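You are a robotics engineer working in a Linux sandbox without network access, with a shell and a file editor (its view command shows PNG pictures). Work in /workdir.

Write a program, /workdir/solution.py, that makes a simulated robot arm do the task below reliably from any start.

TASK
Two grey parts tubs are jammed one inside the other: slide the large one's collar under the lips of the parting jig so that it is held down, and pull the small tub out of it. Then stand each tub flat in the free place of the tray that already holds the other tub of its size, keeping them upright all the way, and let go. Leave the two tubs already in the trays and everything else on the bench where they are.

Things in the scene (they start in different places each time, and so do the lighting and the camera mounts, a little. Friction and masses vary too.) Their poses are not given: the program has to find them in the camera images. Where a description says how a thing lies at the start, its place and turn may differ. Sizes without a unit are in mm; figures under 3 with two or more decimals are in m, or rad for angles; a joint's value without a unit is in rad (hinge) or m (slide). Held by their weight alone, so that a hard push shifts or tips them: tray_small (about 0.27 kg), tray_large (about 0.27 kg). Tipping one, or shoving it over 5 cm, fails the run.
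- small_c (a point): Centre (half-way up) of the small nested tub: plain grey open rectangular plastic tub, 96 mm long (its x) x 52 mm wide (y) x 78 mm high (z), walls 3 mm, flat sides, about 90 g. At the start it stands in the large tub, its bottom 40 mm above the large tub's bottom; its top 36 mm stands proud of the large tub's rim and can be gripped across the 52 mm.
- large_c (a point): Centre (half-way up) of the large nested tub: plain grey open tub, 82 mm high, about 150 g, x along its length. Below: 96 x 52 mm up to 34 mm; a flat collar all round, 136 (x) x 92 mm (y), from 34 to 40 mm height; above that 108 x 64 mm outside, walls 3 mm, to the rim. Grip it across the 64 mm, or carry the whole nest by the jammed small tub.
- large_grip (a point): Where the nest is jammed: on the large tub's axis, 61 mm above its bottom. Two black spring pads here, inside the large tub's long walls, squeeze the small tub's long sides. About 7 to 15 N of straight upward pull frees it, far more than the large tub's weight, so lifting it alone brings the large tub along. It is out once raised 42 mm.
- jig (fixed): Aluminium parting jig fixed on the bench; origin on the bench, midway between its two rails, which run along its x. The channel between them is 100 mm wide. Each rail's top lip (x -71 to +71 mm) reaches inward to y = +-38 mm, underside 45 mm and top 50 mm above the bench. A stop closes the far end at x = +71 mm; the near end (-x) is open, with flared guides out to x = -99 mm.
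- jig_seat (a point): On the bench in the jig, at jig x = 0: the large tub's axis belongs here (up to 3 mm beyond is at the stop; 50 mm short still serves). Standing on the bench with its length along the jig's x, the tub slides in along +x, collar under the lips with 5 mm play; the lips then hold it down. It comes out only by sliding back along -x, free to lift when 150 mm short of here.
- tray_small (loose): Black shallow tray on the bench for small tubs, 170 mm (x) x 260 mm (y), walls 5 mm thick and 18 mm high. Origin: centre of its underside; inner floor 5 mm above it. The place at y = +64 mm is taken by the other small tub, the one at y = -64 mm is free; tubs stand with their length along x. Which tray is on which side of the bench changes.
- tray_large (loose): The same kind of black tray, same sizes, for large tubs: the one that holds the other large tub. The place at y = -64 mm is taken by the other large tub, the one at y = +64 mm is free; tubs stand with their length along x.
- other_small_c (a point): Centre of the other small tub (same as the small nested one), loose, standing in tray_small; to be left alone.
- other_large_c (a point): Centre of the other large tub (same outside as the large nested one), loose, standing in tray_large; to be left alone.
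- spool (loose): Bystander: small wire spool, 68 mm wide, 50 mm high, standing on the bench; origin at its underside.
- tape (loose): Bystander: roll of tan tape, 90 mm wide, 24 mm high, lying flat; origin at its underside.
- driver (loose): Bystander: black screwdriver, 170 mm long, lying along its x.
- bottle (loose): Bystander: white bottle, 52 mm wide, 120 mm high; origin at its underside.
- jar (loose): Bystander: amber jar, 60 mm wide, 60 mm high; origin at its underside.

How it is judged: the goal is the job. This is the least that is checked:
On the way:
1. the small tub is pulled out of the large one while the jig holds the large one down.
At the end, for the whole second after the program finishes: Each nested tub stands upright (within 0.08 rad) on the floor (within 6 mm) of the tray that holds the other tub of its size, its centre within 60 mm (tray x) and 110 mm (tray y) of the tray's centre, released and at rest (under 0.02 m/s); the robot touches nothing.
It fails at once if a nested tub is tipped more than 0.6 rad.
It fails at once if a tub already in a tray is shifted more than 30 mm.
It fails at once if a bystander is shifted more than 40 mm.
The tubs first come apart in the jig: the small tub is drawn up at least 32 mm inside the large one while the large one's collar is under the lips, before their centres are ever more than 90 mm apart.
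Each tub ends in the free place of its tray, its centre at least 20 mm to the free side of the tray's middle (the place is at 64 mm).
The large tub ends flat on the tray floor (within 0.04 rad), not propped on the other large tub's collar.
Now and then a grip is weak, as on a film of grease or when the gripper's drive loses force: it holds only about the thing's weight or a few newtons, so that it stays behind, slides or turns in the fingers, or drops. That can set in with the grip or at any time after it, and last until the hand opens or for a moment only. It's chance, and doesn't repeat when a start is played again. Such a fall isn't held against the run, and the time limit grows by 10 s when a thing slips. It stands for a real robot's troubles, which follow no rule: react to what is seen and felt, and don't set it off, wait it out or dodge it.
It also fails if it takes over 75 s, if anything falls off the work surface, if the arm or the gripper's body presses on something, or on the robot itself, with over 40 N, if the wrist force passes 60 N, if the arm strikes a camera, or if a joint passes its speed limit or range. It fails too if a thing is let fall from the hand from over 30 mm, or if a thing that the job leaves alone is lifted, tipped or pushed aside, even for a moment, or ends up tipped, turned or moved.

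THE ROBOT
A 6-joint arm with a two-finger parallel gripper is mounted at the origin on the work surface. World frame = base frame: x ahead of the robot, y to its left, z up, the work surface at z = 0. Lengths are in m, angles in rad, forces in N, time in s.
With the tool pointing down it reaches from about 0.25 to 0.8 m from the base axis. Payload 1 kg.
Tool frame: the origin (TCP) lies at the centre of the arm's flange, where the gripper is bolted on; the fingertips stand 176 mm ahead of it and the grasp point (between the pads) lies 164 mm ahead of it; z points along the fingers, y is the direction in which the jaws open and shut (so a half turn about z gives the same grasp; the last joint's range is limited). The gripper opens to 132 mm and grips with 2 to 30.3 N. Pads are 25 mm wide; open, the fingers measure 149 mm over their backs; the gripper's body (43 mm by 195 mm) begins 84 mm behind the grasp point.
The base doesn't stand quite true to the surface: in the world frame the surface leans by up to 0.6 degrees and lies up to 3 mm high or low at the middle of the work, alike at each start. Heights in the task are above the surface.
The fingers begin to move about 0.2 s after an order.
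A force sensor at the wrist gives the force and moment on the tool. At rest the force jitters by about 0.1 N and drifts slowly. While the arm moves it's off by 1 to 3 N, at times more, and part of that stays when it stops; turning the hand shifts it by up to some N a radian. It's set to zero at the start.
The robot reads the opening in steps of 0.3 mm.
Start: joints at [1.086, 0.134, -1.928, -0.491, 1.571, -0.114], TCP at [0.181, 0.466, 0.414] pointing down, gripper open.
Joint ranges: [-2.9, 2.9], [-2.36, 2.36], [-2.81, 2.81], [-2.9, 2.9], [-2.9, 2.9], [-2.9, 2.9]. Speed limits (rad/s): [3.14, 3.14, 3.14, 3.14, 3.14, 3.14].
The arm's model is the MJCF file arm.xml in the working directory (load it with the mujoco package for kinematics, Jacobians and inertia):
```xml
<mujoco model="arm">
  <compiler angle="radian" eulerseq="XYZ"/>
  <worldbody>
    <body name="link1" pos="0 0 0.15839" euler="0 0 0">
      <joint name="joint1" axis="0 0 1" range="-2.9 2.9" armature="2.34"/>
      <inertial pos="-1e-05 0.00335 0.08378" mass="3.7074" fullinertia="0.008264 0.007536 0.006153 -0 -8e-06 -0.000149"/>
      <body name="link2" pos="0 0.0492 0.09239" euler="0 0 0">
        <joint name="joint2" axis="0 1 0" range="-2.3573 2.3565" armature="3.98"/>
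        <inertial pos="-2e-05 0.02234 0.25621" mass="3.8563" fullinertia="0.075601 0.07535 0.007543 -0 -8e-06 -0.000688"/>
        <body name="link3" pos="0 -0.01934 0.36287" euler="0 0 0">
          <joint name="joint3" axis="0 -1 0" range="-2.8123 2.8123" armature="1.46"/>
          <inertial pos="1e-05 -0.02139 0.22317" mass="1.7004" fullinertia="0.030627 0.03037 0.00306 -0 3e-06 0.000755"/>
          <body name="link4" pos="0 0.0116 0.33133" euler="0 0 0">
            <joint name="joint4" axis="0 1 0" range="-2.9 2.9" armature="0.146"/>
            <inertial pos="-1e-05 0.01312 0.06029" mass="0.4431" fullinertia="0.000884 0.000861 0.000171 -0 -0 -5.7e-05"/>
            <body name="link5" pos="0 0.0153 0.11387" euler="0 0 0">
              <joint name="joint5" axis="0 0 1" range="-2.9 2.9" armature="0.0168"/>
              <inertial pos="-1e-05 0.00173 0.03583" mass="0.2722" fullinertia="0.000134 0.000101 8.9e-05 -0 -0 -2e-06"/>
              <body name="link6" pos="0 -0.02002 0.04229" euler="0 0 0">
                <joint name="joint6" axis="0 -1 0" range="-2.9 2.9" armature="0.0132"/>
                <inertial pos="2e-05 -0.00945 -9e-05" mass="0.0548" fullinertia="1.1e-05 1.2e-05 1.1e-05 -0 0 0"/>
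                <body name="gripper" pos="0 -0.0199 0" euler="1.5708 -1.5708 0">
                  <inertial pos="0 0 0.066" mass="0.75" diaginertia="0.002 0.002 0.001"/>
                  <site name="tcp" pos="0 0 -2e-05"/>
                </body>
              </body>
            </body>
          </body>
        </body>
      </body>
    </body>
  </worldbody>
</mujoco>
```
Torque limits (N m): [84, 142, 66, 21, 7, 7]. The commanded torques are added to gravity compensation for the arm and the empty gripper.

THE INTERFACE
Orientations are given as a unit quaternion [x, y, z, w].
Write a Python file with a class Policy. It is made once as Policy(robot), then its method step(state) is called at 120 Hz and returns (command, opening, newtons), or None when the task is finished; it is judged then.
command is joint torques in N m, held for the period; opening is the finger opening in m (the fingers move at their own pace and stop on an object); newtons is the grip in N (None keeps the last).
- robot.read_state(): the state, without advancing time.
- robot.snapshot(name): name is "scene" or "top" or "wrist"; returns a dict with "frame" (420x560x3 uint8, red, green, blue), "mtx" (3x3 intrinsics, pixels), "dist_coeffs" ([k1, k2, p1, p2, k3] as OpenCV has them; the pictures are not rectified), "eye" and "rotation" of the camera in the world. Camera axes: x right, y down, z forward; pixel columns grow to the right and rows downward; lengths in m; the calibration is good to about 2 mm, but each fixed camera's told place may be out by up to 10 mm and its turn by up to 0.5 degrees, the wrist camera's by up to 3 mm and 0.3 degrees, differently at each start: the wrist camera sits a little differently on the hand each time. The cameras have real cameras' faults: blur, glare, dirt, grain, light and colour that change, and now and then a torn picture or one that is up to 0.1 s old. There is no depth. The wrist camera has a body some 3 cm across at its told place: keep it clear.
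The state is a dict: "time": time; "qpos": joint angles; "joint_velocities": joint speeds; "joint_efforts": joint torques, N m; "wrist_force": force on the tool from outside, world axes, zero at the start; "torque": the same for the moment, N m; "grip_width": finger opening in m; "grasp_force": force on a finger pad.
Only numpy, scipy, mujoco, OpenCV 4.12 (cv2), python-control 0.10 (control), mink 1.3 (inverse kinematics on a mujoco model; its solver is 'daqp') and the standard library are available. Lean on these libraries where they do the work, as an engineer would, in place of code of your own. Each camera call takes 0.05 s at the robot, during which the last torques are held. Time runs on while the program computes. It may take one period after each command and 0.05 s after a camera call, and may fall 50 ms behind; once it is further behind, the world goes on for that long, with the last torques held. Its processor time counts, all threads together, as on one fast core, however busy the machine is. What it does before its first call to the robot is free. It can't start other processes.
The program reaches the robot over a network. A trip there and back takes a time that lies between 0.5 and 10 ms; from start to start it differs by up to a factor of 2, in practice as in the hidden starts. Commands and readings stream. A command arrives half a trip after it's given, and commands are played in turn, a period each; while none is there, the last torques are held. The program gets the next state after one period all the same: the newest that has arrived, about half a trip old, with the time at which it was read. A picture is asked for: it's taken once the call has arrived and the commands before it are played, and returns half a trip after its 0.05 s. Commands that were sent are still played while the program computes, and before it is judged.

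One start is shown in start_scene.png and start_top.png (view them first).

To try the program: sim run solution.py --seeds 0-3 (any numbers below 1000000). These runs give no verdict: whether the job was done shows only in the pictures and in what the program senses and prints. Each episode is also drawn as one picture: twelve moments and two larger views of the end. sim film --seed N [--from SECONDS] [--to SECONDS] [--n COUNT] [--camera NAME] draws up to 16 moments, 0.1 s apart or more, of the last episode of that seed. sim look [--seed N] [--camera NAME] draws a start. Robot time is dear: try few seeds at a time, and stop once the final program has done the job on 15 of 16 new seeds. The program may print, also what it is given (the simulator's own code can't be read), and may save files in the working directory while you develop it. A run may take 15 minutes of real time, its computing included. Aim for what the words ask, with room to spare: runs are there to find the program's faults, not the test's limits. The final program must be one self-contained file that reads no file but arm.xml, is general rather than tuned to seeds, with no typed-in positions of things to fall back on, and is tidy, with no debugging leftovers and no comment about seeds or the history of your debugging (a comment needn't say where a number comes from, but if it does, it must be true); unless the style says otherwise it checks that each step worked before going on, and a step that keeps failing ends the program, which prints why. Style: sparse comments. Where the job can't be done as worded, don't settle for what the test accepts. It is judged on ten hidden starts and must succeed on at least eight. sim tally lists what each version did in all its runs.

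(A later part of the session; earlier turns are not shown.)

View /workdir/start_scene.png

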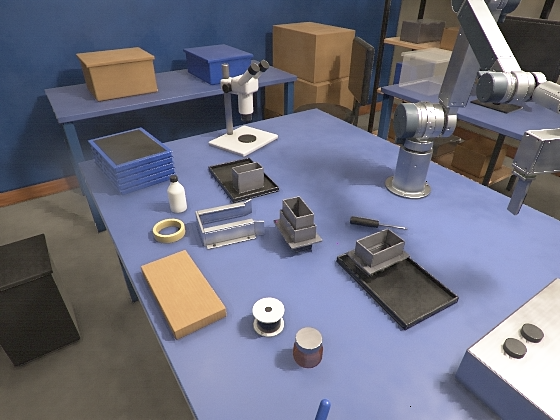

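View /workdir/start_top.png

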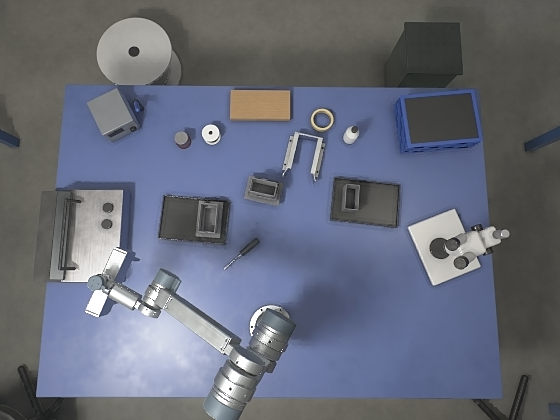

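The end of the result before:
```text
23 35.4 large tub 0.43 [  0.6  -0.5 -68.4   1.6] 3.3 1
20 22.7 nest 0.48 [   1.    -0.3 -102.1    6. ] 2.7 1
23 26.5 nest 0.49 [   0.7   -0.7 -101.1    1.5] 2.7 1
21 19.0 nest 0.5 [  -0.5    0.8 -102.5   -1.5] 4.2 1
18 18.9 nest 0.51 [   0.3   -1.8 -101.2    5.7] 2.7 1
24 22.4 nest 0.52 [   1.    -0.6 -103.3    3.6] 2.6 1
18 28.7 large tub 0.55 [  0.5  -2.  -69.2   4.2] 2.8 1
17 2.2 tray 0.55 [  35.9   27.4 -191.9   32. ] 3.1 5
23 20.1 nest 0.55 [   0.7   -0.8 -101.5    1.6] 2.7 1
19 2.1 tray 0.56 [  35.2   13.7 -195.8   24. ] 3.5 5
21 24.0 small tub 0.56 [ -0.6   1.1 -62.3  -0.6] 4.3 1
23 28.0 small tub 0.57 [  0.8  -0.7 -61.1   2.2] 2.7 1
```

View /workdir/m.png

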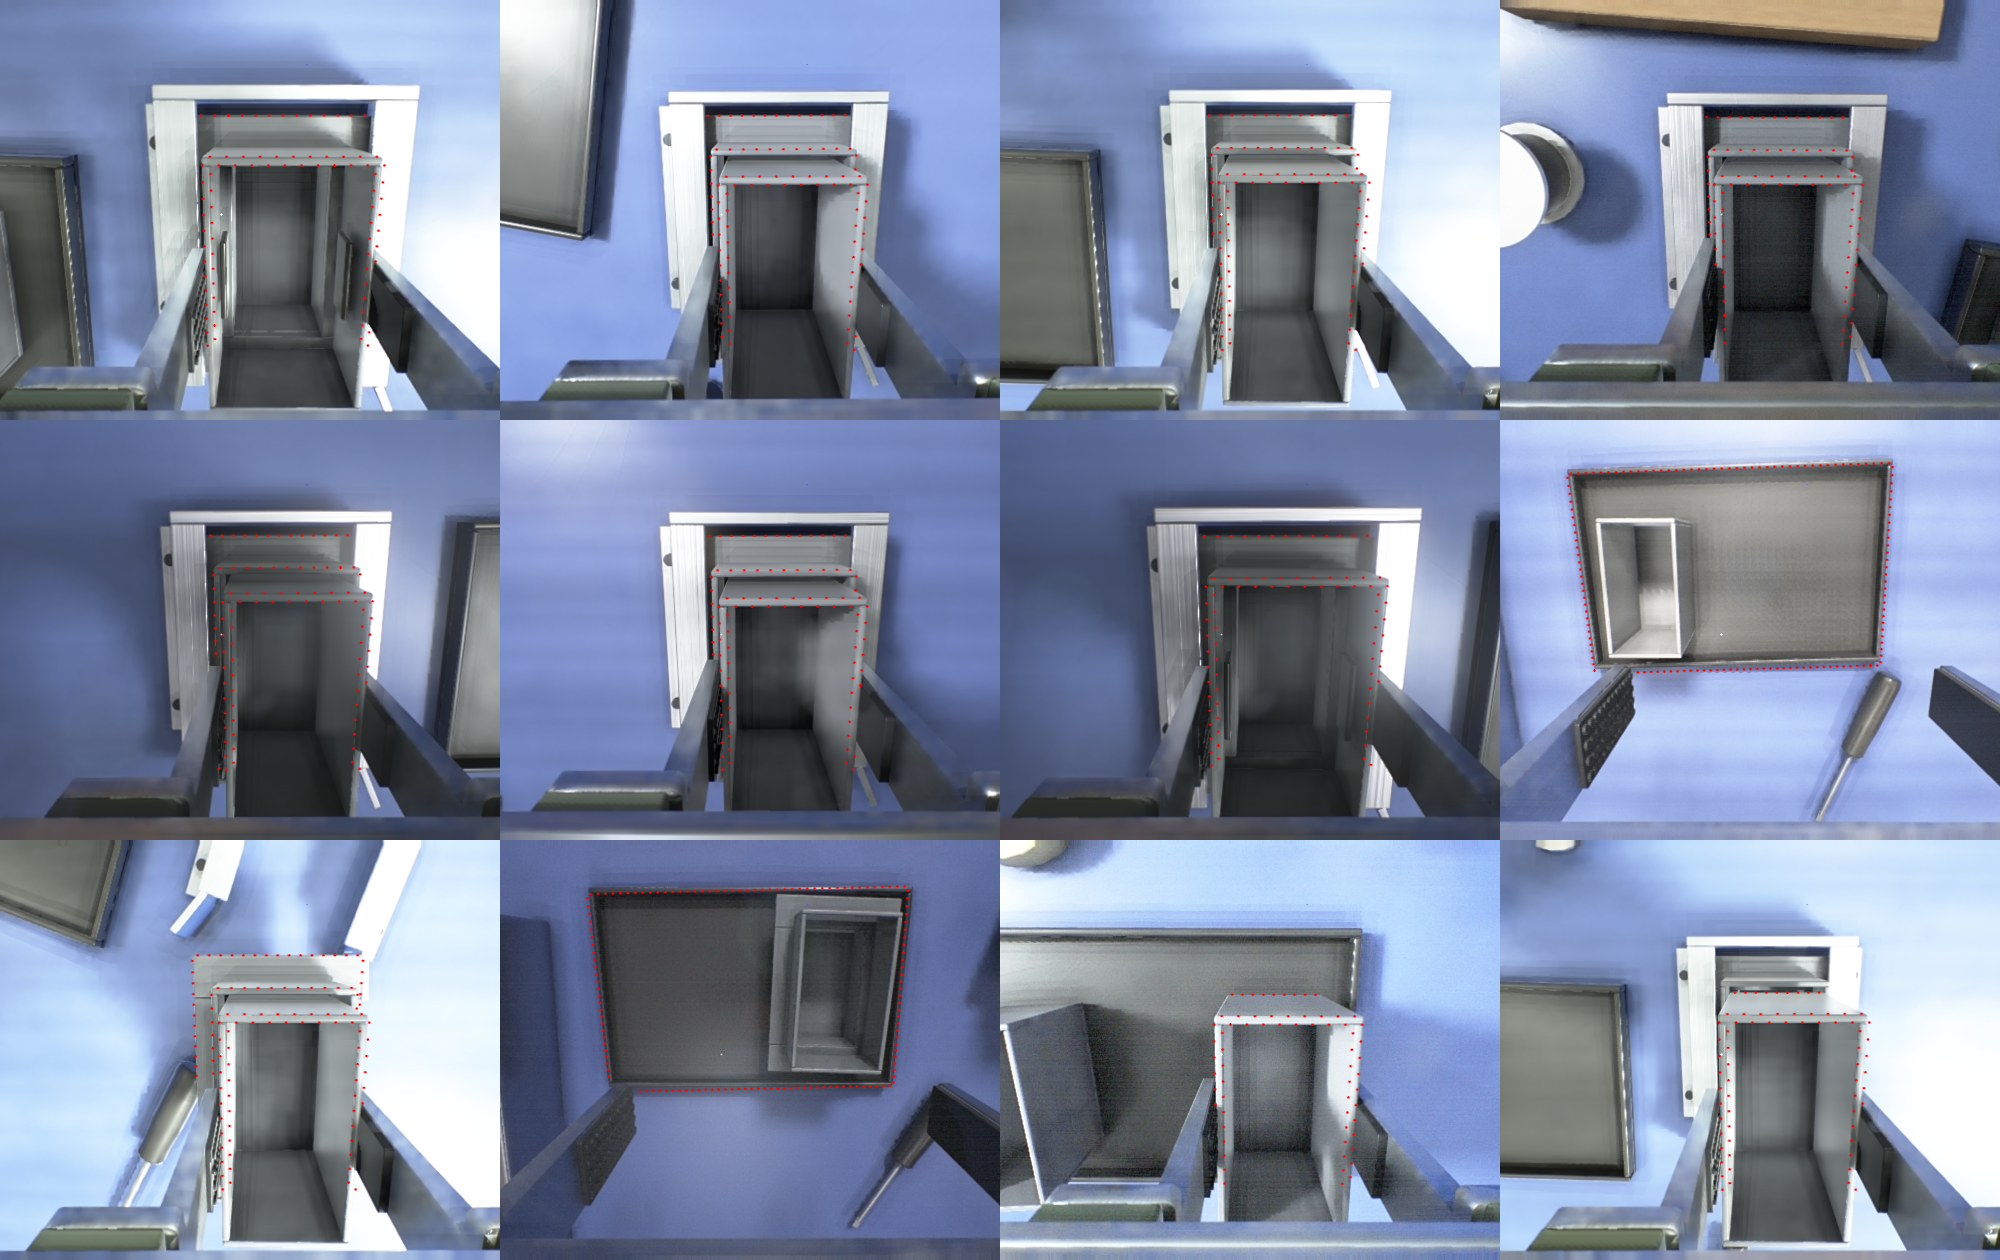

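```bash
cd /workdir; python - <<'E'
def rep(s,a,b):
    assert s.count(a)==1,(a,s.count(a)); return s.replace(a,b)
s=open('dev/task.py').read()
s=rep(s,"GOOD_FIT = 0.42\n","HELD_FIT = 0.3\nGOOD_FIT = 0.42\n")
s=rep(s,"moved or fit.quality < GOOD_FIT","moved or fit.quality < HELD_FIT")
s=rep(s,'''        fit = view.locate(shape, guess, 15 * MM, 0.15, taken)
        needed = GOOD_FIT
        if self.mislaid or fit.quality < GOOD_FIT:
            needed = SURE_FIT
''','''        fit = near = view.locate(shape, guess, 15 * MM, 0.15, taken)
        if self.mislaid or near.quality < SURE_FIT:
''')
s=rep(s,"fit.quality >= needed else","fit.quality >= (GOOD_FIT if fit is near else SURE_FIT) else")
s=rep(s,'''        self.mislaid = False
        self.tubs[shape] = facing''','''        self.tubs[shape] = facing''')
s=rep(s,"        self.held, self.slipped = shape, T[2, 2] < np.cos(0.04)\n","        self.held, self.slipped, self.mislaid = shape, T[2, 2] < np.cos(0.04), False\n")
s=rep(s,"        self.nested = True\n        self.mislaid = False\n","        self.nested = True\n        self.mislaid = False  # a tub may not be where it was last known to be\n")
s=rep(s,'''            if self.delivered(shape, T):
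                return
''','''            if self.delivered(shape, T):
                self.mislaid = False
                return
''')
s=s.replace("the tub does not stand square in front of the jig","the tub does not sit square in the fingers and the lane")
open('dev/task.py','w').write(s)
E
sh dev/mk.sh; python -m pyflakes solution.py; awk 'length>120{print FILENAME": "FNR}' solution.py; sed -n '/^# -.* arm/,$p' solution.py
```

```bash
cd /workdir; sed -n '1,/^# -.* arm/p' solution.py
```

```text
solution.py: 180
solution.py: 181
# --------------------------------------------------------------------- arm

GRASP_POINT = 0.164
FULL_OPENING = 0.132
GRIP_FORCE = 30.0
COULOMB = np.array([3.5, 6.5, 2.9, 0.72, 0.27, 0.27])
VISCOUS = np.array([3.5, 5.0, 2.2, 0.3, 0.24, 0.24])
WRIST_BOOST = np.diag([0, 0, 0, 0.08, 0.02, 0.015])
TORQUE_LIMIT = np.array([84, 142, 66, 21, 7, 7])
JOINT_SPEED = 1.9
BANDWIDTH = 28.0
DOWN = np.diag([1.0, -1.0, -1.0, 1.0])


class Setback(Exception):
    """A step did not work and may be tried again."""


class Failure(Exception):
    """The job cannot go on."""


class Arm:
    """Keeps the hand pointing down; its place is x, y, z of the grasp point and the hand's yaw."""

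    def __init__(self):
        self.model = mujoco.MjModel.from_xml_path("arm.xml")
        self.model.opt.gravity[:] = 0
        self.data = mujoco.MjData(self.model)
        self.goal = mink.Configuration(self.model)
        self.task = mink.FrameTask("tcp", "site", position_cost=1.0, orientation_cost=0.3)
        self.limits = [mink.ConfigurationLimit(self.model)]
        self.state = self.place = self.force = None
        self.stride = np.zeros(4)
        self.velocity = np.zeros(6)
        self.integral = np.zeros(6)
        self.opening = FULL_OPENING
        self.held_width = None
        self.pad_force = 0.0

    def sense(self, state):
        self.state = state
        if self.place is None:
            self.force = np.array(state["wrist_force"], float)
            self.goal.update(np.array(state["qpos"], float))
            self.give_way()
        self.force = self.force + 0.3 * (state["wrist_force"] - self.force)
        self.pad_force += 0.3 * (state["grasp_force"] - self.pad_force)

    def hand(self):
        """Measured pose of the grasp point, with z up."""
        self.data.qpos[:] = self.state["qpos"]
        mujoco.mj_kinematics(self.model, self.data)
        T = pose(*self.data.site("tcp").xpos)
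        T[:3, :3] = self.data.site("tcp").xmat.reshape(3, 3)
        return T @ pose(z=GRASP_POINT) @ DOWN

    def solids(self):
        """The fingers and the gripper's body, which hide things from the wrist camera."""
        y = self.state["grip_width"] / 2 / MM
        boxes = mirrored([((-14, y, -13), (14, y + 12, 90)), ((-23, y - 3, 65), (23, y + 50, 90))])
        return self.hand(), np.sort(boxes + [block(24, 98, 80, 130)], axis=1) * MM

    def solve(self, place):
        self.task.set_target(mink.SE3.from_matrix(pose(*place) @ pose(z=GRASP_POINT) @ DOWN))
        velocity = mink.solve_ik(self.goal, [self.task], DT, "daqp", damping=1e-7, limits=self.limits)
        self.goal.integrate_inplace(velocity, DT)
        return velocity

    def command(self, place):
        """Computed torque with friction feed-forward toward the next place on the path."""
        self.stride, self.place = place - self.place, np.array(place)
        error = self.goal.q - self.state["qpos"]
        velocity = self.solve(place)
        acceleration = np.clip((velocity - self.velocity) / DT, -12, 12)
        self.velocity = velocity
        self.data.qpos[:], self.data.qvel[:] = self.state["qpos"], velocity
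        mujoco.mj_forward(self.model, self.data)
        inertia = np.zeros((6, 6))
        mujoco.mj_fullM(self.model, self.data, inertia)
        gain = (inertia + WRIST_BOOST) * BANDWIDTH
        self.integral = np.clip(self.integral + 4 * BANDWIDTH * DT * gain @ error, -2 * COULOMB, 2 * COULOMB)
        feedback = gain @ (BANDWIDTH * error + 1.5 * (velocity - self.state["joint_velocities"])) + self.integral
        friction = COULOMB * np.tanh((velocity + 0.02 * acceleration + 8 * error) / 0.008) + VISCOUS * velocity
        torque = inertia @ acceleration + self.data.qfrc_bias + feedback + friction
        return np.clip(torque, -TORQUE_LIMIT, TORQUE_LIMIT), self.opening, GRIP_FORCE

    def wait(self, seconds):
        for _ in range(round(seconds / DT)):
            yield self.command(self.place)

    def relax(self):
        """Leave the arm to its joint friction, so that it stays put while pictures are taken and worked on."""
        yield from self.wait(0.15)
        self.integral[:] = 0
        yield np.zeros(6), self.opening, GRIP_FORCE

    def halt(self):
        stride = self.stride
        ticks = int(max(np.linalg.norm(stride[:3]) / 2.0, abs(stride[3]) / 10) / DT ** 2)
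        for left in np.linspace(1, 0, ticks + 2)[1:]:
            yield self.command(self.place + left * stride)

    def give_way(self):
        """Stop pushing: take the hand's present place as the goal."""
        self.place = flat(self.hand())
        self.solve(self.place)
        self.stride, self.velocity, self.integral = np.zeros(4), np.zeros(6), np.zeros(6)

    def holding(self):
        return self.held_width is not None and abs(self.state["grip_width"] - self.held_width) < 5 * MM

    def check_grip(self):
        if self.held_width and not self.holding():
            raise Setback("the tub slipped out of the fingers")

    def weak(self):
        return self.pad_force < 0.85 * GRIP_FORCE

    def check_firm_grip(self):
        self.check_grip()
        if self.weak():
            raise Setback("the grip has gone weak")

    def move(self, places, speed, limit=20.0, axis=None, check=None):
        """Follow a rounded polyline. Stops and returns False if the force changes by limit (along axis)."""
        places = np.vstack([self.place, places])
        legs = np.diff(places, axis=0)
        times = np.maximum(np.linalg.norm(legs[:, :3], axis=1) / speed, np.abs(legs[:, 3]) / 1.5)
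        times = np.r_[0, np.cumsum(times + 1e-6)]
        ramp = round(np.clip(max(np.max(speed) / 1.4, np.abs(legs[:, 3]).sum() / 3), 0.08, 0.4) / DT)
        clock = np.arange(-(ramp // 2) - 5, times[-1] / DT + ramp // 2 + 7) * DT
        path = np.column_stack([np.interp(clock, times, column) for column in places.T])
        for width in (ramp, 10):
            path = ndimage.uniform_filter1d(path, width, axis=0, mode="nearest")
        unloaded = self.force
        tick, rate = 0.0, 1.0
        while tick < len(path) - 1:
            rate *= np.clip(JOINT_SPEED / (np.abs(self.velocity).max() + 1e-9), 0.9, 1.02)
            rate = min(rate, 1.0)
            tick = min(tick + rate, len(path) - 1)
            i = min(int(tick), len(path) - 2)
            yield self.command(path[i] + (tick - i) * (path[i + 1] - path[i]))
            if check:
                check()
            push = self.force - unloaded
            if (np.linalg.norm(push) if axis is None else push @ axis) > limit or np.linalg.norm(push) > 35:
                self.give_way()
                return False
        return True

    def go(self, places, speed, limit=20.0, check=None):
        if not (yield from self.move(places, speed, limit, check=check)):
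            raise Setback("the way is blocked")

    def at_height(self, z):
        return np.r_[self.place[:2], z, self.place[3]]

    def set_fingers(self, opening):
        """Order an opening and wait until the fingers have reached it or stopped."""
        self.opening = opening
        widths = []
        while len(widths) < 2.5 / DT:
            yield self.command(self.place)
            widths.append(self.state["grip_width"])
            stopped = len(widths) > 0.4 / DT and np.ptp(widths[-14:]) < 0.5 * MM
            if stopped or abs(widths[-1] - opening) < 2 * MM:
                break


# -------------------------------------------------------------------- task

UP = np.array([0.0, 0.0, 1.0])
LOOK_HEIGHT = 0.19
LOOK_OFFSET = pose(-0.045, -0.015)
CARRY_HEIGHT = 0.04
TRAY_FLOOR = 5 * MM
PLACE_Y = 64 * MM
NEST_RISE = 40 * MM
SEAT_X = -3 * MM
CHANNEL_X = -130 * MM
HOVER = 1.5 * MM
GRIP_WIDTH = {NEST: 52 * MM, SMALL: 52 * MM, LARGE: 64 * MM}
GRIP_HEIGHT = {NEST: 102 * MM, SMALL: 62 * MM, LARGE: 70 * MM}
HELD_FIT = 0.3
GOOD_FIT = 0.42
SURE_FIT = 0.5
TRIES = 5


class Policy:
    def __init__(self, robot):
        self.robot = robot
        self.arm = Arm()
        self.home = None
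        self.jig = None
        self.lane = None  # x, y, yaw in the jig's frame, from the entry to the seat
        self.places = {}  # the free place for each size of tub
        self.tubs = {}  # where the tubs to be moved were last known to be
        self.fixtures = []  # (shape, pose) of the jig, the trays and the tubs already in them
        self.bystanders = []
        self.top_offset = pose()  # from the top camera's world to the wrist camera's
        self.centred = None  # where the wrist camera sees the point midway between the pads
        self.held = None
        self.in_hand = pose()
        self.slipped = False  # the held tub no longer sits as it was gripped
        self.nested = True
        self.mislaid = False  # a tub may not be where it was last known to be
        self.program = self.run()

    def step(self, state):
        self.arm.sense(state)
        return next(self.program, None)

    def run(self):
        self.home = self.arm.place
        try:
            yield from self.persist("surveying", self.survey)
            yield from self.persist("seating the nest", self.seat_nest)
            yield from self.persist("delivering the small tub", lambda: self.deliver(SMALL))
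            yield from self.persist("delivering the large tub", lambda: self.deliver(LARGE))
            self.say("both tubs stand in their trays")
        except Failure as failure:
            self.say(f"giving up: {failure}")
        yield from self.arm.wait(0.1)

    def say(self, text):
        print(f"{self.arm.state['time']:5.1f} s  {text}")

    def persist(self, name, step):
        for _ in range(TRIES):
            try:
                return (yield from step())
            except Setback as setback:
                self.say(f"{name}: {setback}")
            yield from self.recover()
        raise Failure(f"{name} failed {TRIES} times")

    def recover(self):
        """Stop, put down whatever is still held and rise clear."""
        arm = self.arm
        yield from arm.halt()
        if self.held:
            if arm.holding() and not (self.held is SMALL and self.nested):
                with suppress(Setback):
                    yield from self.lower(self.jig[2, 3] + self.held.bounds[1, 2] + 15 * MM, 0.04)
            yield from self.release()
        self.mislaid = True
        yield from arm.move(arm.at_height(max(arm.place[2], LOOK_HEIGHT)), 0.2)

    # Seeing

    def picture(self, camera, hidden_by=()):
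        yield from self.arm.relax()
        solids = [(T, shape.boxes) for shape, T in hidden_by]
        if camera == "wrist":
            solids.append(self.arm.solids())
        return View([self.robot.snapshot(camera) for _ in range(3)], solids)

    def look_at(self, T, hidden_by=()):
        arm = self.arm
        heading = 0.8 * np.arctan2(T[1, 3], T[0, 3]) + 0.2 * arm.place[3]
        place = flat(facing(pose(*flat(T)), heading) @ LOOK_OFFSET)
        place[2] = LOOK_HEIGHT + max(0, T[2, 3] - NEST_RISE)
        arm.opening = FULL_OPENING
        rise = [arm.at_height(place[2])] if arm.place[2] < LOOK_HEIGHT - 0.02 else []
        yield from arm.go(rise + [place], 0.5)
        return (yield from self.picture("wrist", hidden_by))

    def look_from_top(self):
        arm = self.arm
        if not np.allclose(arm.place, self.home):
            yield from arm.go([arm.at_height(self.home[2]), self.home], 0.5)
        return (yield from self.picture("top"))

    def confirm(self, shape, candidates):
        """Visit the top camera's candidates, using them up, until the wrist camera agrees with one."""
        while candidates:
            rough = candidates.pop(0).pose
            view = yield from self.look_at(self.top_offset @ rough)
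            fit = view.locate(shape, self.top_offset @ rough, 40 * MM, 0.12)
            if fit.quality >= GOOD_FIT:
                self.top_offset = pose(*(fit.pose - rough)[:2, 3])
                return pose(*flat(fit.pose)), view
        raise Setback(f"cannot find the {shape.name}")

    def survey(self):
        top = yield from self.look_from_top()
        trays = top.spot(TRAY_FROM_AFAR, [], count=3)
        trays[:2] = sorted(trays[:2], key=lambda tray: np.linalg.norm(tray.pose[:2, 3] - self.home[:2]))
        yield from self.survey_trays(trays)

        taken = self.seen_from_top(self.fixtures)
        self.jig, _ = yield from self.confirm(JIG, top.spot(JIG, taken, 2 * np.pi, count=3))
        self.fixtures += [(JIG, self.jig)] + [(GUIDE, self.jig @ T) for T in GUIDE_POSES]

        taken = self.seen_from_top(self.fixtures)
        self.tubs[NEST], _ = yield from self.confirm(NEST, top.spot(NEST, taken, count=3))

        taken = self.seen_from_top(self.fixtures + [(NEST, self.tubs[NEST])])
        self.bystanders = []
        for shape in BYSTANDERS:
            rough = top.spot(shape, taken, turn=0, reach=0.9)[0].pose
            taken.append((shape, rough))
            self.bystanders.append((POST, self.top_offset @ rough))
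        drivers = [self.top_offset @ fit.pose for fit in top.spot(DRIVER_FROM_AFAR, taken, 2 * np.pi, 2, reach=0.72)]
        self.bystanders.append((DRIVER, drivers[0]))
        yield from self.survey_lane(drivers)

    def survey_trays(self, candidates):
        """Find both trays, which size of tub each holds and on which side."""
        trays = []
        for _ in range(2):
            T, view = yield from self.confirm(TRAY, candidates)
            sides = [T @ pose(0, y, TRAY_FLOOR) for y in (-PLACE_Y, PLACE_Y)]
            trays.append((T, {shape: best(view.locate(shape, side, 14 * MM, 0.12) for side in sides)
                              for shape in (SMALL, LARGE)}))
        sizes = max([(SMALL, LARGE), (LARGE, SMALL)],
                    key=lambda order: sum(fits[shape].quality for shape, (_, fits) in zip(order, trays)))
        self.fixtures = []
        for shape, (T, fits) in zip(sizes, trays):
            other, quality = fits[shape]
            if quality < GOOD_FIT:
                raise Setback(f"cannot make out the other {shape.name}")
            T[2, 3] = other[2, 3] - TRAY_FLOOR
            self.places[shape] = T @ pose(0, -np.copysign(PLACE_Y, relative(T, other)[1, 3]), TRAY_FLOOR)
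            self.fixtures += [(TRAY, T), (shape, other)]

    def survey_lane(self, drivers):
        """Plan the way into the jig, after a close look at the screwdriver if it may lie near."""
        loose = [thing for thing in self.fixtures if thing[0] in (TRAY, SMALL, LARGE)] + [(SMALL, self.places[SMALL])]
        x, y, _, yaw = flat(self.jig @ pose(-0.15))
        for guess in drivers:
            if gaps(SMALL, x, y, yaw, slabs([(DRIVER, guess)])).min() < 30 * MM:
                handle = guess @ pose(-42.5 * MM)
                view = yield from self.look_at(handle, self.fixtures + list(self.tubs.items()))
                fit = best(view.locate(DRIVER, handle @ pose(yaw=turn) @ pose(42.5 * MM), 30 * MM, 0.15)
                           for turn in (0, np.pi))
                if fit.quality >= SURE_FIT:
                    loose.append((DRIVER, fit.pose))
                    break
        lane, clearance = plan_lane([(shape, relative(self.jig, T)) for shape, T in loose])
        if clearance < 0.8 * MM:
            raise Failure("a tray or the screwdriver blocks the way into the jig, and neither may be moved")
        self.lane = np.vstack([lane, (SEAT_X, 0, 0)])

    def seen_from_top(self, things):
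        return [(shape, relative(self.top_offset, T)) for shape, T in things]

    def others(self, shape):
        return self.fixtures + [(other, T) for other, T in self.tubs.items() if other is not shape]

    def search(self, shape, guess, taken):
        """Look for a tub at guess and, if it may have slipped or fallen, round about."""
        view = yield from self.look_at(guess, self.others(shape))
        fit = near = view.locate(shape, guess, 15 * MM, 0.15, taken)
        if self.mislaid or near.quality < SURE_FIT:
            x, y, _, yaw = flat(guess)
            in_channel = shape is not SMALL and self.in_channel(guess)
            upright = [view.locate(shape, pose(x, y, self.jig[2, 3] + rise, yaw), 80 * MM, np.pi / 2, taken)
                       for rise in ([0] if in_channel else [2 * MM, 12 * MM])]
            fit = unless_beaten(fit, best(upright))
            if not in_channel:
                fit = unless_beaten(fit, best(view.locate_leaning(shape, start) for start in upright))
        return fit.pose if fit.quality >= (GOOD_FIT if fit is near else SURE_FIT) else None

    def find(self, shape):
        """Look for a tub where it was last known to be, and failing that over the whole bench."""
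        taken = [(other, T) for other, T in self.others(shape) if other in (SMALL, LARGE)]
        T = yield from self.search(shape, self.tubs[shape], taken)
        if T is None:
            self.mislaid = True
            top = yield from self.look_from_top()
            rough = top.spot(shape, self.seen_from_top(taken))[0].pose
            T = yield from self.search(shape, self.top_offset @ rough, taken)
        if T is None:
            raise Setback(f"cannot find the {shape.name} standing upright")
        self.tubs[shape] = facing(T, self.arm.place[3])
        return self.tubs[shape]

    def centre_fingers(self):
        """The fingers centre a tub, so the first one gripped shows how the wrist camera is out."""
        view = yield from self.picture("wrist", [(JIG, self.jig)])
        hand = self.arm.hand()
        fit = view.locate(self.held, hand @ self.in_hand, 6 * MM, 0.02)
        if fit.quality < GOOD_FIT:
            raise Setback("the tub is not seen between the fingers")
        self.in_hand = relative(hand, fit.pose)
        self.centred = pose(y=self.in_hand[1, 3], yaw=yaw_of(self.in_hand))

    def check_hold(self):
        """Measure how the tub sits in the hand, noting a slip; returns the tub's pose."""
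        view = yield from self.picture("wrist", [(JIG, self.jig)])
        self.arm.check_grip()
        hand = self.arm.hand()
        fit = view.locate_held(self.held, hand, self.in_hand)
        seen = relative(hand, fit.pose)
        x, _, z, _ = flat(seen)
        moved = abs(x) > 6 * MM or abs(z + GRIP_HEIGHT[self.held]) > 5 * MM or abs(seen[2, 0]) > 0.04
        self.slipped = self.slipped or moved or fit.quality < HELD_FIT
        if not self.slipped:
            self.in_hand = seen
        return hand @ self.in_hand

    # Handling

    def hang(self):
        """How far the held tub reaches below the grasp point; after a slip, as far as it possibly can."""
        return self.held.bounds[1, 2] + 10 * MM if self.slipped else -self.in_hand[2, 3]

    def hand_for(self, T):
        """Where the hand goes to stand the held tub at T."""
        x, y, _, yaw = flat(self.in_hand)
        return flat(outward(T) @ np.linalg.inv(pose(x, y, -self.hang(), yaw)))

    def pick(self, shape, T, room=30 * MM):
        arm = self.arm
        centred = pose() if self.centred is None else self.centred
        middle = apply(T, np.array([0, 0, GRIP_HEIGHT[shape]]))
        grasp = flat(pose(*middle, yaw_of(T)) @ np.linalg.inv(centred))
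        arm.opening = GRIP_WIDTH[shape] + room + 0.04 * abs(T[2, 1])
        yield from arm.go([np.r_[grasp[:2], arm.place[2], grasp[3]], grasp + (0, 0, 1.5 * room, 0)], 0.25)
        yield from arm.set_fingers(arm.opening)
        yield from arm.go(grasp, 0.12, limit=8.0)
        self.held, self.slipped, self.mislaid = shape, T[2, 2] < np.cos(0.04), False
        self.in_hand = centred @ turned((0, -np.arcsin(T[2, 0]), 0)) @ pose(z=-GRIP_HEIGHT[shape])
        yield from arm.set_fingers(0.0)
        arm.held_width = GRIP_WIDTH[shape]
        if not arm.holding():
            raise Setback(f"the fingers missed the {shape.name}")

    def release(self):
        arm, shape = self.arm, self.held
        x, y, _, yaw = flat(pose(*arm.place) @ self.in_hand)
        trays = [T for other, T in self.fixtures if other is TRAY and covers(TRAY.bounds, T, np.r_[x, y], 0)]
        self.tubs[shape] = pose(x, y, trays[0][2, 3] + TRAY_FLOOR if trays else self.jig[2, 3], yaw)
        self.held = arm.held_width = None
        yield from arm.set_fingers(GRIP_WIDTH[shape] + 24 * MM)

    def plan_route(self, T, obstacles):
        """Hand places up to above T: as low as is safe and, where a short detour allows it, over bare bench."""
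        start, end = self.arm.place, self.hand_for(T)
        plans = []
        for detour in (0, 0.05, 0.1, 0.15, 0.2):
            aside = -detour * np.array([np.cos(end[3]), np.sin(end[3]), 0, 0])
            corners = [start, 0.75 * start + 0.25 * end + aside, 0.15 * start + 0.85 * end + aside, end]
            route = np.vstack([start] + [np.linspace(a, b, 17)[1:] for a, b in zip(corners, corners[1:])])
            if detour and np.linalg.norm(route[:, :2], axis=1).min() < 0.28:
                continue
            gap = gaps(self.held, route[:, 0], route[:, 1], route[:, 3], obstacles)
            lift = obstacles[:, 6] + 14 * MM - self.held.boxes[:, 0, 2:]
            need = np.maximum(CARRY_HEIGHT, ((gap < 18 * MM) * lift).max(axis=(1, 2)))
            legs = np.linalg.norm(np.diff(route, axis=0) * (1, 1, 0, 0.08), axis=1)
            distance = np.r_[0, np.cumsum(legs)]
            route[:, 2] = np.max(need - np.abs(distance[:, None] - distance), axis=1) + self.hang()
            risk = 1 + 40 * (need - CARRY_HEIGHT) + 2 * (gap[:, 0].min(axis=1) < 0)
            plans.append((legs @ risk[1:], route))
        return min(plans, key=lambda plan: plan[0])[1]

    def carry(self, T):
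        """Bring the tub above T; a grip that weakens on the way ends the move as soon as the bench below is bare."""
        arm = self.arm
        obstacles = slabs(self.others(self.held) + self.bystanders)
        route = self.plan_route(T, obstacles)

        def check():
            x, y, _, yaw = arm.place
            bare = arm.weak() and gaps(self.held, x, y, yaw, obstacles).min() > 30 * MM
            (arm.check_firm_grip if bare else arm.check_grip)()

        if arm.place[2] - self.hang() < CARRY_HEIGHT:
            yield from arm.go(route[0], 0.12, limit=15.0, check=arm.check_firm_grip)
        yield from arm.go(route, 0.22, limit=15.0, check=check)

    def lower(self, near, speed):
        """Lower the hand briskly to the height near, then at speed until the tub touches; says whether it did."""
        arm = self.arm
        if arm.place[2] > near and not (yield from arm.move(arm.at_height(near), 0.1, 6.0, UP, arm.check_grip)):
            return True
        yield from arm.wait(0.1)
        lowest = min(arm.place[2], self.jig[2, 3] + 30 * MM)
        return not (yield from arm.move(arm.at_height(lowest), speed, 1.8 + 20 * speed, UP, arm.check_grip))

    def set_down(self, T):
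        arm = self.arm
        place = self.hand_for(T)
        yield from arm.go(np.r_[place[:2], arm.place[2], place[3]], 0.05, check=arm.check_grip)
        if not (yield from self.lower(place[2] + 8 * MM, 0.02)):
            raise Setback("the tub was not felt to touch down")

    def lane_pose(self, x):
        y, yaw = (np.interp(x, self.lane[:, 0], self.lane[:, i]) for i in (1, 2))
        return self.jig @ pose(x, y, 0, yaw)

    def along_lane(self, T):
        """The jig x of a tub that stands in the lane, else None."""
        x = relative(self.jig, T)[0, 3]
        _, y, z, yaw = flat(relative(self.lane_pose(x), T))
        inside = self.lane[0, 0] - 10 * MM < x < 15 * MM and max(abs(y), abs(z)) < 10 * MM and abs(np.sin(yaw)) < 0.2
        return x if inside else None

    def in_channel(self, T):
        x = self.along_lane(T)
        return x is not None and x > CHANNEL_X

    def pick_in_lane(self, shape, T):
        """Grip a tub; between the rails do so on their centre line, so as not to press it against one."""
        if self.in_channel(T):
            T = facing(self.lane_pose(self.along_lane(T)), yaw_of(T))
        yield from self.pick(shape, T)

    def slide(self, to):
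        """Slide the held tub, just off the bench, along the lane to jig x = to; returns its pose."""
        arm = self.arm
        T = yield from self.check_hold()
        start = self.along_lane(T)
        if start is None or self.slipped:
            raise Setback("the tub does not sit square in the fingers and the lane")
        bends = sorted((x for x in self.lane[:, 0] if (x - start) * (x - to) < 0), key=lambda x: abs(x - start))
        places = np.array([self.hand_for(self.lane_pose(x)) for x in (start, *bends, to)])
        places[:, 2] = arm.place[2] + HOVER
        speed = 0.04 if self.lane[:, 1:].any() else 0.1
        yield from arm.go(places[0], 0.03, limit=15.0, check=arm.check_firm_grip)
        if not (yield from arm.move(places, speed, limit=8.0, check=arm.check_firm_grip)):
            raise Setback("the tub caught in the jig")
        T = yield from self.check_hold()
        reached = self.along_lane(T)
        if reached is None or abs(reached - to) > 6 * MM or self.slipped:
            raise Setback("the tub did not follow the hand")
        return T

    def seat_nest(self):
        T = yield from self.find(NEST)
        yield from self.pick_in_lane(NEST, T)
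        if self.centred is None:
            yield from self.centre_fingers()
        if self.along_lane(T) is None:
            entry = self.lane_pose(self.lane[0, 0])
            yield from self.carry(entry)
            yield from self.check_hold()
            yield from self.set_down(entry)
        x, y, _, yaw = flat((yield from self.slide(SEAT_X)))
        seated = pose(x, y, self.jig[2, 3], yaw)
        self.tubs = {LARGE: seated, SMALL: seated @ pose(z=NEST_RISE)}
        self.held, self.in_hand = SMALL, self.in_hand @ pose(z=NEST_RISE)

    def pull_out(self):
        """Draw the small tub straight up until it is clear of the large one."""
        arm = self.arm
        if not self.held:
            # However far it has been drawn up, the small tub can be gripped just above the large one's rim.
            try:
                yield from self.pick(SMALL, self.tubs[LARGE] @ pose(z=NEST_RISE), room=64 * MM)
            except Setback:
                self.nested = False
                raise
        jammed_up_to = arm.place[2] + 20 * MM

        def check():
            # Let go near the top of the spring pads, the tub would lean, so there a weak grip has to do.
            (arm.check_firm_grip if arm.place[2] < jammed_up_to else arm.check_grip)()

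        clear = self.tubs[LARGE][2, 3] + LARGE.bounds[1, 2] + 16 * MM
        yield from arm.go(arm.at_height(clear + self.hang()), 0.06, limit=30.0, check=check)
        yield from self.check_hold()
        if self.slipped:
            yield from arm.go(arm.at_height(clear + self.hang()), 0.06, limit=30.0, check=arm.check_grip)
        self.nested = False

    def delivered(self, shape, T):
        x, y, z, yaw = flat(relative(self.places[shape], T))
        level = abs(z) < 10 * MM and T[2, 2] > np.cos(0.06)
        return level and abs(x) < 15 * MM and abs(y) < 12 * MM and abs(np.sin(yaw)) < 0.15

    def deliver(self, shape):
        if self.nested:
            yield from self.pull_out()
        else:
            T = yield from self.find(shape)
            if self.delivered(shape, T):
                self.mislaid = False
                return
            if shape is LARGE and self.along_lane(T) is not None:
                yield from self.pick_in_lane(shape, T)
                yield from self.slide(self.lane[0, 0])
            else:
                yield from self.pick(shape, T)
        yield from self.carry(self.places[shape])
        yield from self.check_hold()
        yield from self.set_down(self.places[shape])
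        yield from self.release()
        if not self.delivered(shape, (yield from self.find(shape))):
            raise Setback(f"the {shape.name} is not standing in its place")
```

```text
"""Part two jammed tubs in the jig and stand each in its tray.

The top camera finds things roughly, the wrist camera fits edge models to them,
and the arm moves under force guards. Every step is a generator of commands.
"""
from collections import namedtuple
from contextlib import suppress

import cv2
import mink
import mujoco
import numpy as np
from scipy import ndimage, optimize
from scipy.spatial.transform import Rotation

cv2.setNumThreads(1)

MM = 1e-3
DT = 1 / 120


# ---------------------------------------------------------------- geometry

def pose(x=0.0, y=0.0, z=0.0, yaw=0.0):
    c, s = np.cos(yaw), np.sin(yaw)
    return np.array([[c, -s, 0, x], [s, c, 0, y], [0, 0, 1, z], [0, 0, 0, 1.0]])


def turned(rotvec):
    T = np.eye(4)
    T[:3, :3] = Rotation.from_rotvec(rotvec).as_matrix()
    return T


def yaw_of(T):
    return np.arctan2(T[1, 0], T[0, 0])


def flat(T):
    """x, y, z and yaw of a pose."""
    return np.r_[T[:3, 3], yaw_of(T)]


def apply(T, points):
    return points @ T[:3, :3].T + T[:3, 3]


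def relative(frame, T):
    return np.linalg.inv(frame) @ T


def facing(T, yaw):
    """T or T turned half round, whichever heads nearer to yaw."""
    return T if np.cos(yaw_of(T) - yaw) >= 0 else T @ pose(yaw=np.pi)


def outward(T):
    return facing(T, np.arctan2(T[1, 3], T[0, 3]))


def chain(corners, z):
    return [((*a, z), (*b, z)) for a, b in zip(corners, corners[1:])]


def rect(x, y, z):
    return chain([(x, y), (-x, y), (-x, -y), (x, -y), (x, y)], z)


def ring(radius, z):
    return chain([(radius * np.cos(a), radius * np.sin(a)) for a in np.linspace(0, 2 * np.pi, 17)], z)


def block(x, y, bottom, top):
    return (-x, -y, bottom), (x, y, top)


def mirrored(pairs):
    return pairs + [tuple((x, -y, z) for x, y, z in pair) for pair in pairs]


def covers(box, T, points, margin):
    """Which points lie within margin of the box, seen from above."""
    p = (points[..., :2] - T[:2, 3]) @ T[:2, :2]
    gap = np.maximum(box[0, :2] - p, p - box[1, :2]).clip(0)
    return np.hypot(gap[..., 0], gap[..., 1]) <= margin


class Shape:
    """Level edges to look for and boxes that fill the thing, both given in mm."""

    def __init__(self, name, edges, boxes):
        self.name, self.edges, self.box_corners = name, edges, boxes
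        self.boxes = np.sort(np.array(boxes, float), axis=1) * MM
        points, along = [], []
        for a, b in np.array(edges, float) * MM:
            length = np.linalg.norm(b - a)
            n = max(1, round(length / (6 * MM)))
            points += [a + (b - a) * (i + 0.5) / n for i in range(n)]
            along += [(b - a) / length] * n
        self.points, self.along = np.array(points), np.array(along)
        lengthwise = np.abs(self.along[:, 0]) > 0.5
        self.side = np.where(lengthwise, self.points[:, 1] > 0, 2 + (self.points[:, 0] > 0))
        self.radius = np.linalg.norm(self.points[:, :2], axis=1).max()
        self.bounds = np.array([self.boxes[:, 0].min(axis=0), self.boxes[:, 1].max(axis=0)])


SMALL = Shape("small tub", rect(48, 26, 78) + rect(45, 23, 78) + rect(48, 26, 0), [block(48, 26, 0, 78)])
LARGE = Shape("large tub", rect(54, 32, 82) + rect(51, 29, 82) + rect(68, 46, 40),
              [block(48, 26, 0, 34), block(68, 46, 34, 40), block(54, 32, 40, 82)])
NEST = Shape("nest", rect(48, 26, 118) + rect(45, 23, 118) + rect(54, 32, 82) + rect(68, 46, 40),
             LARGE.box_corners + [block(48, 26, 82, 118)])
TRAY = Shape("tray", rect(85, 130, 18), [block(85, 130, 0, 18)])
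TRAY_FROM_AFAR = Shape("tray", rect(85, 130, 18) + rect(80, 125, 18), TRAY.box_corners)
JIG = Shape("jig",
            mirrored(chain([(77, 0), (77, 56), (-71, 56), (-71, 38), (71, 38), (71, 0)], 50)
                     + chain([(-72, 50.4), (-99, 61.2)], 50) + chain([(-72, 54.7), (-97.5, 64.9)], 50)),
            mirrored([((-71, 38, 45), (71, 56, 50)), ((-71, 50, 0), (71, 56, 45))]) + [((71, -56, 0), (77, 56, 50))])
GUIDE = Shape("guide", rect(15, 2, 50), [block(15, 2, 0, 50)])
GUIDE_POSES = [pose(-85.2 * MM, side * 57.8 * MM, 0, -side * 0.38) for side in (-1, 1)]
# The screwdriver is round, so its outline lies at the height of its axis.
DRIVER = Shape("screwdriver",
               mirrored(chain([(-85, 0), (-85, 12.5), (-40, 12.5), (0, 11), (0, 2.5), (85, 2.5)], 13)),
               [((-86, -13, 0), (0, 13, 13)), ((0, -3, 0), (85, 3, 13))])
DRIVER_FROM_AFAR = Shape("screwdriver", mirrored(chain([(-85, 0), (-85, 12), (0, 12), (0, 4), (85, 4)], 13)),
                         DRIVER.box_corners)
BYSTANDERS = [Shape("tape", ring(45, 24), [block(45, 45, 0, 24)]),
              Shape("spool", ring(34, 50), [block(34, 34, 0, 50)]),
              Shape("jar", ring(29, 60), [block(30, 30, 0, 60)]),
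              Shape("bottle", ring(26, 30) + ring(26, 80) + ring(12, 120), [block(26, 26, 0, 30)])]
# The round bystanders are hard to tell apart from above, so each is kept clear of as if it were this post.
POST = Shape("bystander", ring(36, 120), [block(36, 36, 0, 120)])


def slabs(things):
    """The boxes of (shape, pose) pairs as rows of x, y, yaw, half length, half width, bottom, top."""
    return np.array([(*apply(T, box.mean(axis=0))[:2], yaw_of(T), *np.ptp(box, axis=0)[:2] / 2, *box[:, 2] + T[2, 3])
                     for shape, T in things for box in shape.boxes])


def gaps(tub, x, y, yaw, obstacles):
    """Separating-axis gap, seen from above, of each box of a tub at each place to each slab: [..., box, slab]."""
    x, y, yaw = (v[..., None, None] for v in (x, y, yaw))
    ax, ay = tub.boxes[:, 1, :2].T[..., None]
    dx, dy, heading, bx, by = obstacles[:, 0] - x, obstacles[:, 1] - y, *obstacles[:, 2:5].T
    c, s = np.abs(np.cos(heading - yaw)), np.abs(np.sin(heading - yaw))

    def gap(axis, reach):
        return np.abs(dx * np.cos(axis) + dy * np.sin(axis)) - reach

    return np.max([gap(yaw, ax + bx * c + by * s), gap(yaw + np.pi / 2, ay + bx * s + by * c),
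                   gap(heading, bx + ax * c + ay * s), gap(heading + np.pi / 2, by + ax * s + ay * c)], axis=0)


def plan_lane(loose):
    """Poses (x, y, yaw) in the jig's frame by which the large tub gets from open bench into the channel.

    The lane is straight unless one of the loose things (shape, pose in the jig's frame) is near it; then it
    slants in along a guide. Also returns the least clearance, that to loose things counting half.
    """
    fixed = slabs([(JIG, pose())] + [(GUIDE, T) for T in GUIDE_POSES])
    obstacles = np.vstack([fixed, slabs(loose)])
    weight = np.where(np.arange(len(obstacles)) < len(fixed), 1.0, 0.5)
    bottom, top = LARGE.boxes[:, :, 2].T[..., None]
    under_top = bottom < obstacles[:, 6] + 4 * MM
    level_with = under_top & (top > obstacles[:, 5])
    aligned = np.array([[-0.08], [0], [0]])

    def clearance(p):
        p = p.reshape(6, -1)
        path = np.vstack([np.linspace(p[:3], p[3:], 9), np.linspace(p[3:], aligned, 9)])
        gap = weight * gaps(LARGE, path[:, 0], path[:, 1], path[:, 2], obstacles)
        sliding, lowering = gap[..., level_with].min(axis=(0, 2)), gap[0][:, under_top].min(axis=1)
        return np.minimum(np.minimum(sliding, lowering - MM), 3.8 * MM)

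    straight = np.array([-0.15, 0, 0, -0.12, 0, 0])
    lane = straight
    if clearance(straight)[0] < 3.8 * MM:
        bounds = [(-0.175, -0.14), (-0.05, 0.05), (-0.45, 0.45), (-0.14, -0.09), (-0.03, 0.03), (-0.35, 0.35)]
        lane = optimize.differential_evolution(
            lambda p: 1e-3 * np.hypot(p[2], p[5]) - clearance(p), bounds, x0=straight, popsize=15, maxiter=150, strategy="rand1bin",
            mutation=(0.4, 0.7), recombination=0.95, tol=1e-3, polish=False, vectorized=True, updating="deferred", seed=0).x
    return np.vstack([lane.reshape(2, 3), aligned.T]), clearance(lane)[0]


# ------------------------------------------------------------------ vision

Fit = namedtuple("Fit", "pose quality")
STANDING = (0.02, 0.02, 0.002, 0.002, 0.002, 0.2)
LEANING = (0.02, 0.02, 0.005, 0.1, 0.1, 0.2)
GRIPPED = (0.01, 0.0002, 0.005, 0.001, 0.03, 0.002)


def gradients(image):
    return cv2.Sobel(image, cv2.CV_32F, 1, 0, scale=1 / 8), cv2.Sobel(image, cv2.CV_32F, 0, 1, scale=1 / 8)


def channel_sum(image):
    return cv2.transform(image, np.ones((1, 3), np.float32))


def edge_field(gx, gy, floor):
    """Cosine and sine of twice the edge normal's angle, fading where the edge is faint."""
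    xx, yy, xy = channel_sum(gx * gx), channel_sum(gy * gy), channel_sum(gx * gy)
    power = xx + yy
    scale = power + 0.7 * cv2.GaussianBlur(power, (0, 0), 2) + max(3 * np.median(power[::3, ::3]), floor)
    return (xx - yy) / scale, 2 * xy / scale


def best(fits):
    return max(fits, key=lambda fit: fit.quality)


def unless_beaten(likely, other):
    return other if other.quality > 1.13 * likely.quality else likely


class View:
    """A calibrated picture; solids are (pose, boxes) of things that may hide others."""

    def __init__(self, shots, solids=()):
        last = shots[-1]
        a, b, c = (shot["frame"] for shot in shots)
        median = np.maximum(np.minimum(a, b), np.minimum(np.maximum(a, b), c))
        self.image = 16 * np.sqrt(median.astype(np.float32) + 8)
        self.K = np.array(last["mtx"], float)
        self.distortion = np.array(last["dist_coeffs"], float)
        self.eye = np.array(last["eye"], float)
        self.R = Rotation.from_quat(last["rotation"]).as_matrix()
        self.solids = list(solids)
        self.size = median.shape[1::-1]
        if self.distortion.any():
            maps = cv2.initUndistortRectifyMap(self.K, self.distortion, None, self.K, self.size, cv2.CV_32FC1)
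            self.image = cv2.remap(self.image, *maps, cv2.INTER_LINEAR, borderMode=cv2.BORDER_REPLICATE)
        self.gx, self.gy = gradients(cv2.GaussianBlur(self.image, (0, 0), 0.7))
        self.faint = 1.5 + 1.5 * np.median(np.sqrt(channel_sum(self.gx ** 2 + self.gy ** 2))[::4, ::4])

    def project(self, points):
        p = (points - self.eye) @ self.R @ self.K.T
        return p[..., :2] / p[..., 2:]

    def visible(self, shape, T, alone=False):
        points = apply(T, shape.points)
        uv = self.project(points)
        seen = np.all((uv > 8) & (uv < np.array(self.size) - 8), axis=1)
        for frame, boxes in [(T, shape.boxes)] + ([] if alone else self.solids):
            inverse = np.linalg.inv(frame)
            start = apply(inverse, points)
            ray = apply(inverse, self.eye) - start + 1e-12
            a = (boxes[:, None, 0] + 0.3 * MM - start) / ray
            b = (boxes[:, None, 1] - 0.3 * MM - start) / ray
            enter, leave = np.minimum(a, b).max(axis=2), np.maximum(a, b).min(axis=2)
            seen &= ~np.any((enter < leave) & (leave > 0) & (enter < 1), axis=0)
        return seen

    def edge_plan(self, corner, cells, step, z):
        """The edge field on a grid in a level plane."""
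        origin = np.r_[corner, z] - self.eye
        H = self.K @ self.R.T @ np.c_[(0, step, 0), (step, 0, 0), origin]
        pixels = step * self.K[0, 0] / abs(origin[2])
        image = cv2.GaussianBlur(self.image, (0, 0), 0.5 * pixels)
        floor = 1 + (self.faint * pixels) ** 2 / 4
        plan = cv2.warpPerspective(image, H, (cells[1], cells[0]), flags=cv2.INTER_LINEAR | cv2.WARP_INVERSE_MAP,
                                   borderMode=cv2.BORDER_REPLICATE)
        return edge_field(*gradients(plan)[::-1], floor)

    def sweep(self, shape, centre, reach, step, yaws, taken):
        """Best edge score and its yaw for each place on a grid about centre, clear of the (shape, pose) in taken."""
        half = np.ceil(np.broadcast_to(reach, 2) / step).astype(int)
        pad = int(shape.radius / step) + 2
        n = 2 * half + 1
        corner = centre[:2] - (half + pad) * step
        plans = {z: self.edge_plan(corner, n + 2 * pad, step, centre[2] + z) for z in set(shape.points[:, 2])}
        scores = np.zeros((len(yaws), *n), np.float32)
        for score, yaw in zip(scores, yaws):
            T = pose(*centre, yaw)
            seen = self.visible(shape, T)
            cells = np.rint(shape.points[seen] @ T[:2, :3].T / step).astype(int) + pad
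            normals = 2 * (np.arctan2(shape.along[seen, 1], shape.along[seen, 0]) + yaw) + np.pi
            last = None
            for (i, j), z, angle in zip(cells.tolist(), shape.points[seen, 2].tolist(), normals.tolist()):
                if (z, angle) != last:
                    last = z, angle
                    response = cv2.addWeighted(plans[z][0], np.cos(angle), plans[z][1], np.sin(angle), 0)
                score += response[i:i + n[0], j:j + n[1]]
            score /= max(seen.sum(), 30)
        grid = centre[:2] + (np.indices(n).reshape(2, -1).T - half) * step
        score = scores.max(axis=0).ravel()
        for other, T in taken:
            score[covers(other.bounds, T, grid, 20 * MM)] = -1
        return grid, score, np.asarray(yaws)[scores.argmax(axis=0).ravel()]

    def silhouette(self, shape, T, seen):
        """Pixels and unit normals of the model's edge points, for one pose or a stack of them."""
        turn, shift = np.swapaxes(T[..., :3, :3], -1, -2), T[..., None, :3, 3]
        uv = self.project(shape.points[seen] @ turn + shift)
        tangent = self.project((shape.points + MM * shape.along)[seen] @ turn + shift) - uv
        return uv, tangent[..., ::-1] * (1, -1) / np.linalg.norm(tangent, axis=-1, keepdims=True)

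    def match_edges(self, shape, T, seen, window):
        """For each model point: pixels to a picture edge, that edge's worth, and the Jacobian to the pose."""
        uv, normal = self.silhouette(shape, T, seen)
        steps = np.arange(-7, 7.1, 0.5)
        taps = (uv[:, None] + steps[:, None] * normal[:, None]).astype(np.float32)
        gx, gy = (cv2.remap(g, taps, None, cv2.INTER_LINEAR) for g in (self.gx, self.gy))
        nx, ny = normal.T[:, :, None, None]
        across, along = np.linalg.norm(gx * nx + gy * ny, axis=2), np.linalg.norm(gy * nx - gx * ny, axis=2)
        before, middle, after = across[:, :-2], across[:, 1:-1], across[:, 2:]
        peak = (middle > before) & (middle >= after) & (middle > 2 * along[:, 1:-1])
        worth = peak * middle ** 2 / (middle ** 2 + self.faint ** 2 + 0.04 * across.max(axis=1, keepdims=True) ** 2)
        offset = steps[1:-1] + 0.25 * (after - before) / np.maximum(2 * middle - before - after, 1e-6)
        pick = np.arange(len(uv)), np.argmax(worth * np.exp(-0.5 * (offset / window) ** 2), axis=1)
        points = apply(T, shape.points[seen])
        shift = np.stack([np.sum((self.project(points + 1e-4 * axis) - uv) * normal, axis=1) / 1e-4
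                          for axis in T[:3, :3].T], axis=1)
        return offset[pick].clip(-9, 9), worth[pick], np.c_[shift, np.cross(shape.points[seen], shift)]

    def refine(self, shape, T, spread):
        """Gauss-Newton edge fit with spread as the play in x, y, z, roll, pitch and yaw.

        The quality, from 0 to 1, is high only if edges are found on all visible sides.
        """
        seen = self.visible(shape, T)
        if seen.sum() < 20:
            return Fit(T, 0.0)
        prior = 1 / np.square(spread)
        total = np.zeros(6)
        for window in (3, 2.5, 2, 1.5, 1.5, 1.5):
            error, worth, J = self.match_edges(shape, T, seen, window)
            weight = worth * np.clip(1 - (error / (2 * window)) ** 2, 0, 1) ** 2
            step = np.linalg.solve(J.T * weight @ J + np.diag(prior), J.T * weight @ error - prior * total)
            total += step
            T = T @ pose(*step[:3]) @ turned(step[3:])
        support = worth * np.exp(-0.5 * ((error - J @ step) / 1.5) ** 2)
        sides = [support[shape.side[seen] == side] for side in range(4)]
        weakest = min((side.mean() for side in sides if len(side) > 8), default=0)
        exposure = min(1, seen.sum() / (0.6 * self.visible(shape, T, alone=True).sum() + 1))
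        return Fit(T, exposure * np.sqrt(support.mean() * weakest))

    def locate(self, shape, guess, reach, turn, taken=()):
        """Fit a standing shape within reach (m) and turn (rad) of guess."""
        step = MM if reach < 20 * MM else 2 * MM
        count = int(np.ceil(turn * shape.radius / (1.5 * step)))
        yaws = yaw_of(guess) + np.linspace(-turn, turn, 2 * count + 1)
        grid, score, yaw = self.sweep(shape, guess[:3, 3], reach, step, yaws, taken)
        fits = [Fit(guess, 0.0)]
        while len(fits) < 7 and score.max() > 0:
            i = score.argmax()
            fits.append(self.refine(shape, pose(*grid[i], guess[2, 3], yaw[i]), STANDING))
            score[np.linalg.norm(grid - grid[i], axis=1) < 2.4 * MM] = -1
        return best(fits)

    def locate_leaning(self, shape, upright):
        """Refit a tub that may have come to rest against something, pivoting about its rim."""
        rim = pose(z=shape.bounds[1, 2])
        leans = [(roll, 0, 0) for roll in (-0.4, -0.27, -0.14, 0.14, 0.27, 0.4)]
        leans += [(0, pitch, 0) for pitch in (-0.25, -0.13, 0.13, 0.25)]
        starts = [upright.pose @ rim @ pose(z=rise) @ turned(lean) @ np.linalg.inv(rim)
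                  for lean in leans for rise in (0, 8 * MM)]
        return best(self.refine(shape, self.refine(shape, T, LEANING).pose, LEANING) for T in starts)

    def locate_held(self, shape, hand, expected):
        """Fit a gripped tub, which can only have slid along the pads or turned between them."""
        steady = self.refine(shape, hand @ expected, GRIPPED)
        if steady.quality > 0.62:
            return steady
        dx, dz, pitch = np.meshgrid(np.arange(-16, 17, 2) * MM, np.arange(-21, 13, 3) * MM, np.arange(-10, 11) * 0.035)
        slips = np.tile(np.eye(4), (dx.size, 1, 1))
        slips[:, :3, :3] = Rotation.from_euler("y", pitch.reshape(-1, 1)).as_matrix()
        slips[:, 0, 3], slips[:, 2, 3] = dx.ravel(), dz.ravel()
        poses = hand @ slips @ expected
        uv, normal = self.silhouette(shape, poses, self.visible(shape, hand @ expected))
        cosine, sine = (cv2.remap(cv2.GaussianBlur(field, (0, 0), 1), uv.astype(np.float32), None, cv2.INTER_LINEAR)
                        for field in edge_field(self.gx, self.gy, self.faint ** 2))
        nx, ny = normal[..., 0], normal[..., 1]
        score = np.mean(cosine * (nx * nx - ny * ny) + sine * 2 * nx * ny, axis=1)
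        fits = [self.refine(shape, T, GRIPPED) for T in poses[np.argsort(-score)[:8]]]
        return unless_beaten(steady, best(Fit(T, quality / (1 + np.linalg.norm((T - steady.pose)[:3, 3]) / 0.06))
                                          for T, quality in fits))

    def spot(self, shape, taken, turn=np.pi, count=1, reach=0.8):
        """Likeliest places for shape anywhere within reach of the arm's base."""
        step = 3.5 * MM
        yaws = np.arange(0, turn, 1.3 * step / shape.radius) if turn else [0.0]
        grid, score, yaw = self.sweep(shape, np.array([0.53, 0, 0]), (0.34, 0.5), step, yaws, taken)
        score[np.linalg.norm(grid, axis=1) > reach] = -1
        found = []
        for _ in range(count):
            i = score.argmax()
            found.append(Fit(pose(*grid[i], 0, yaw[i]), score[i]))
            score[np.linalg.norm(grid - grid[i], axis=1) < shape.radius] = -1
        return found


# --------------------------------------------------------------------- arm
```

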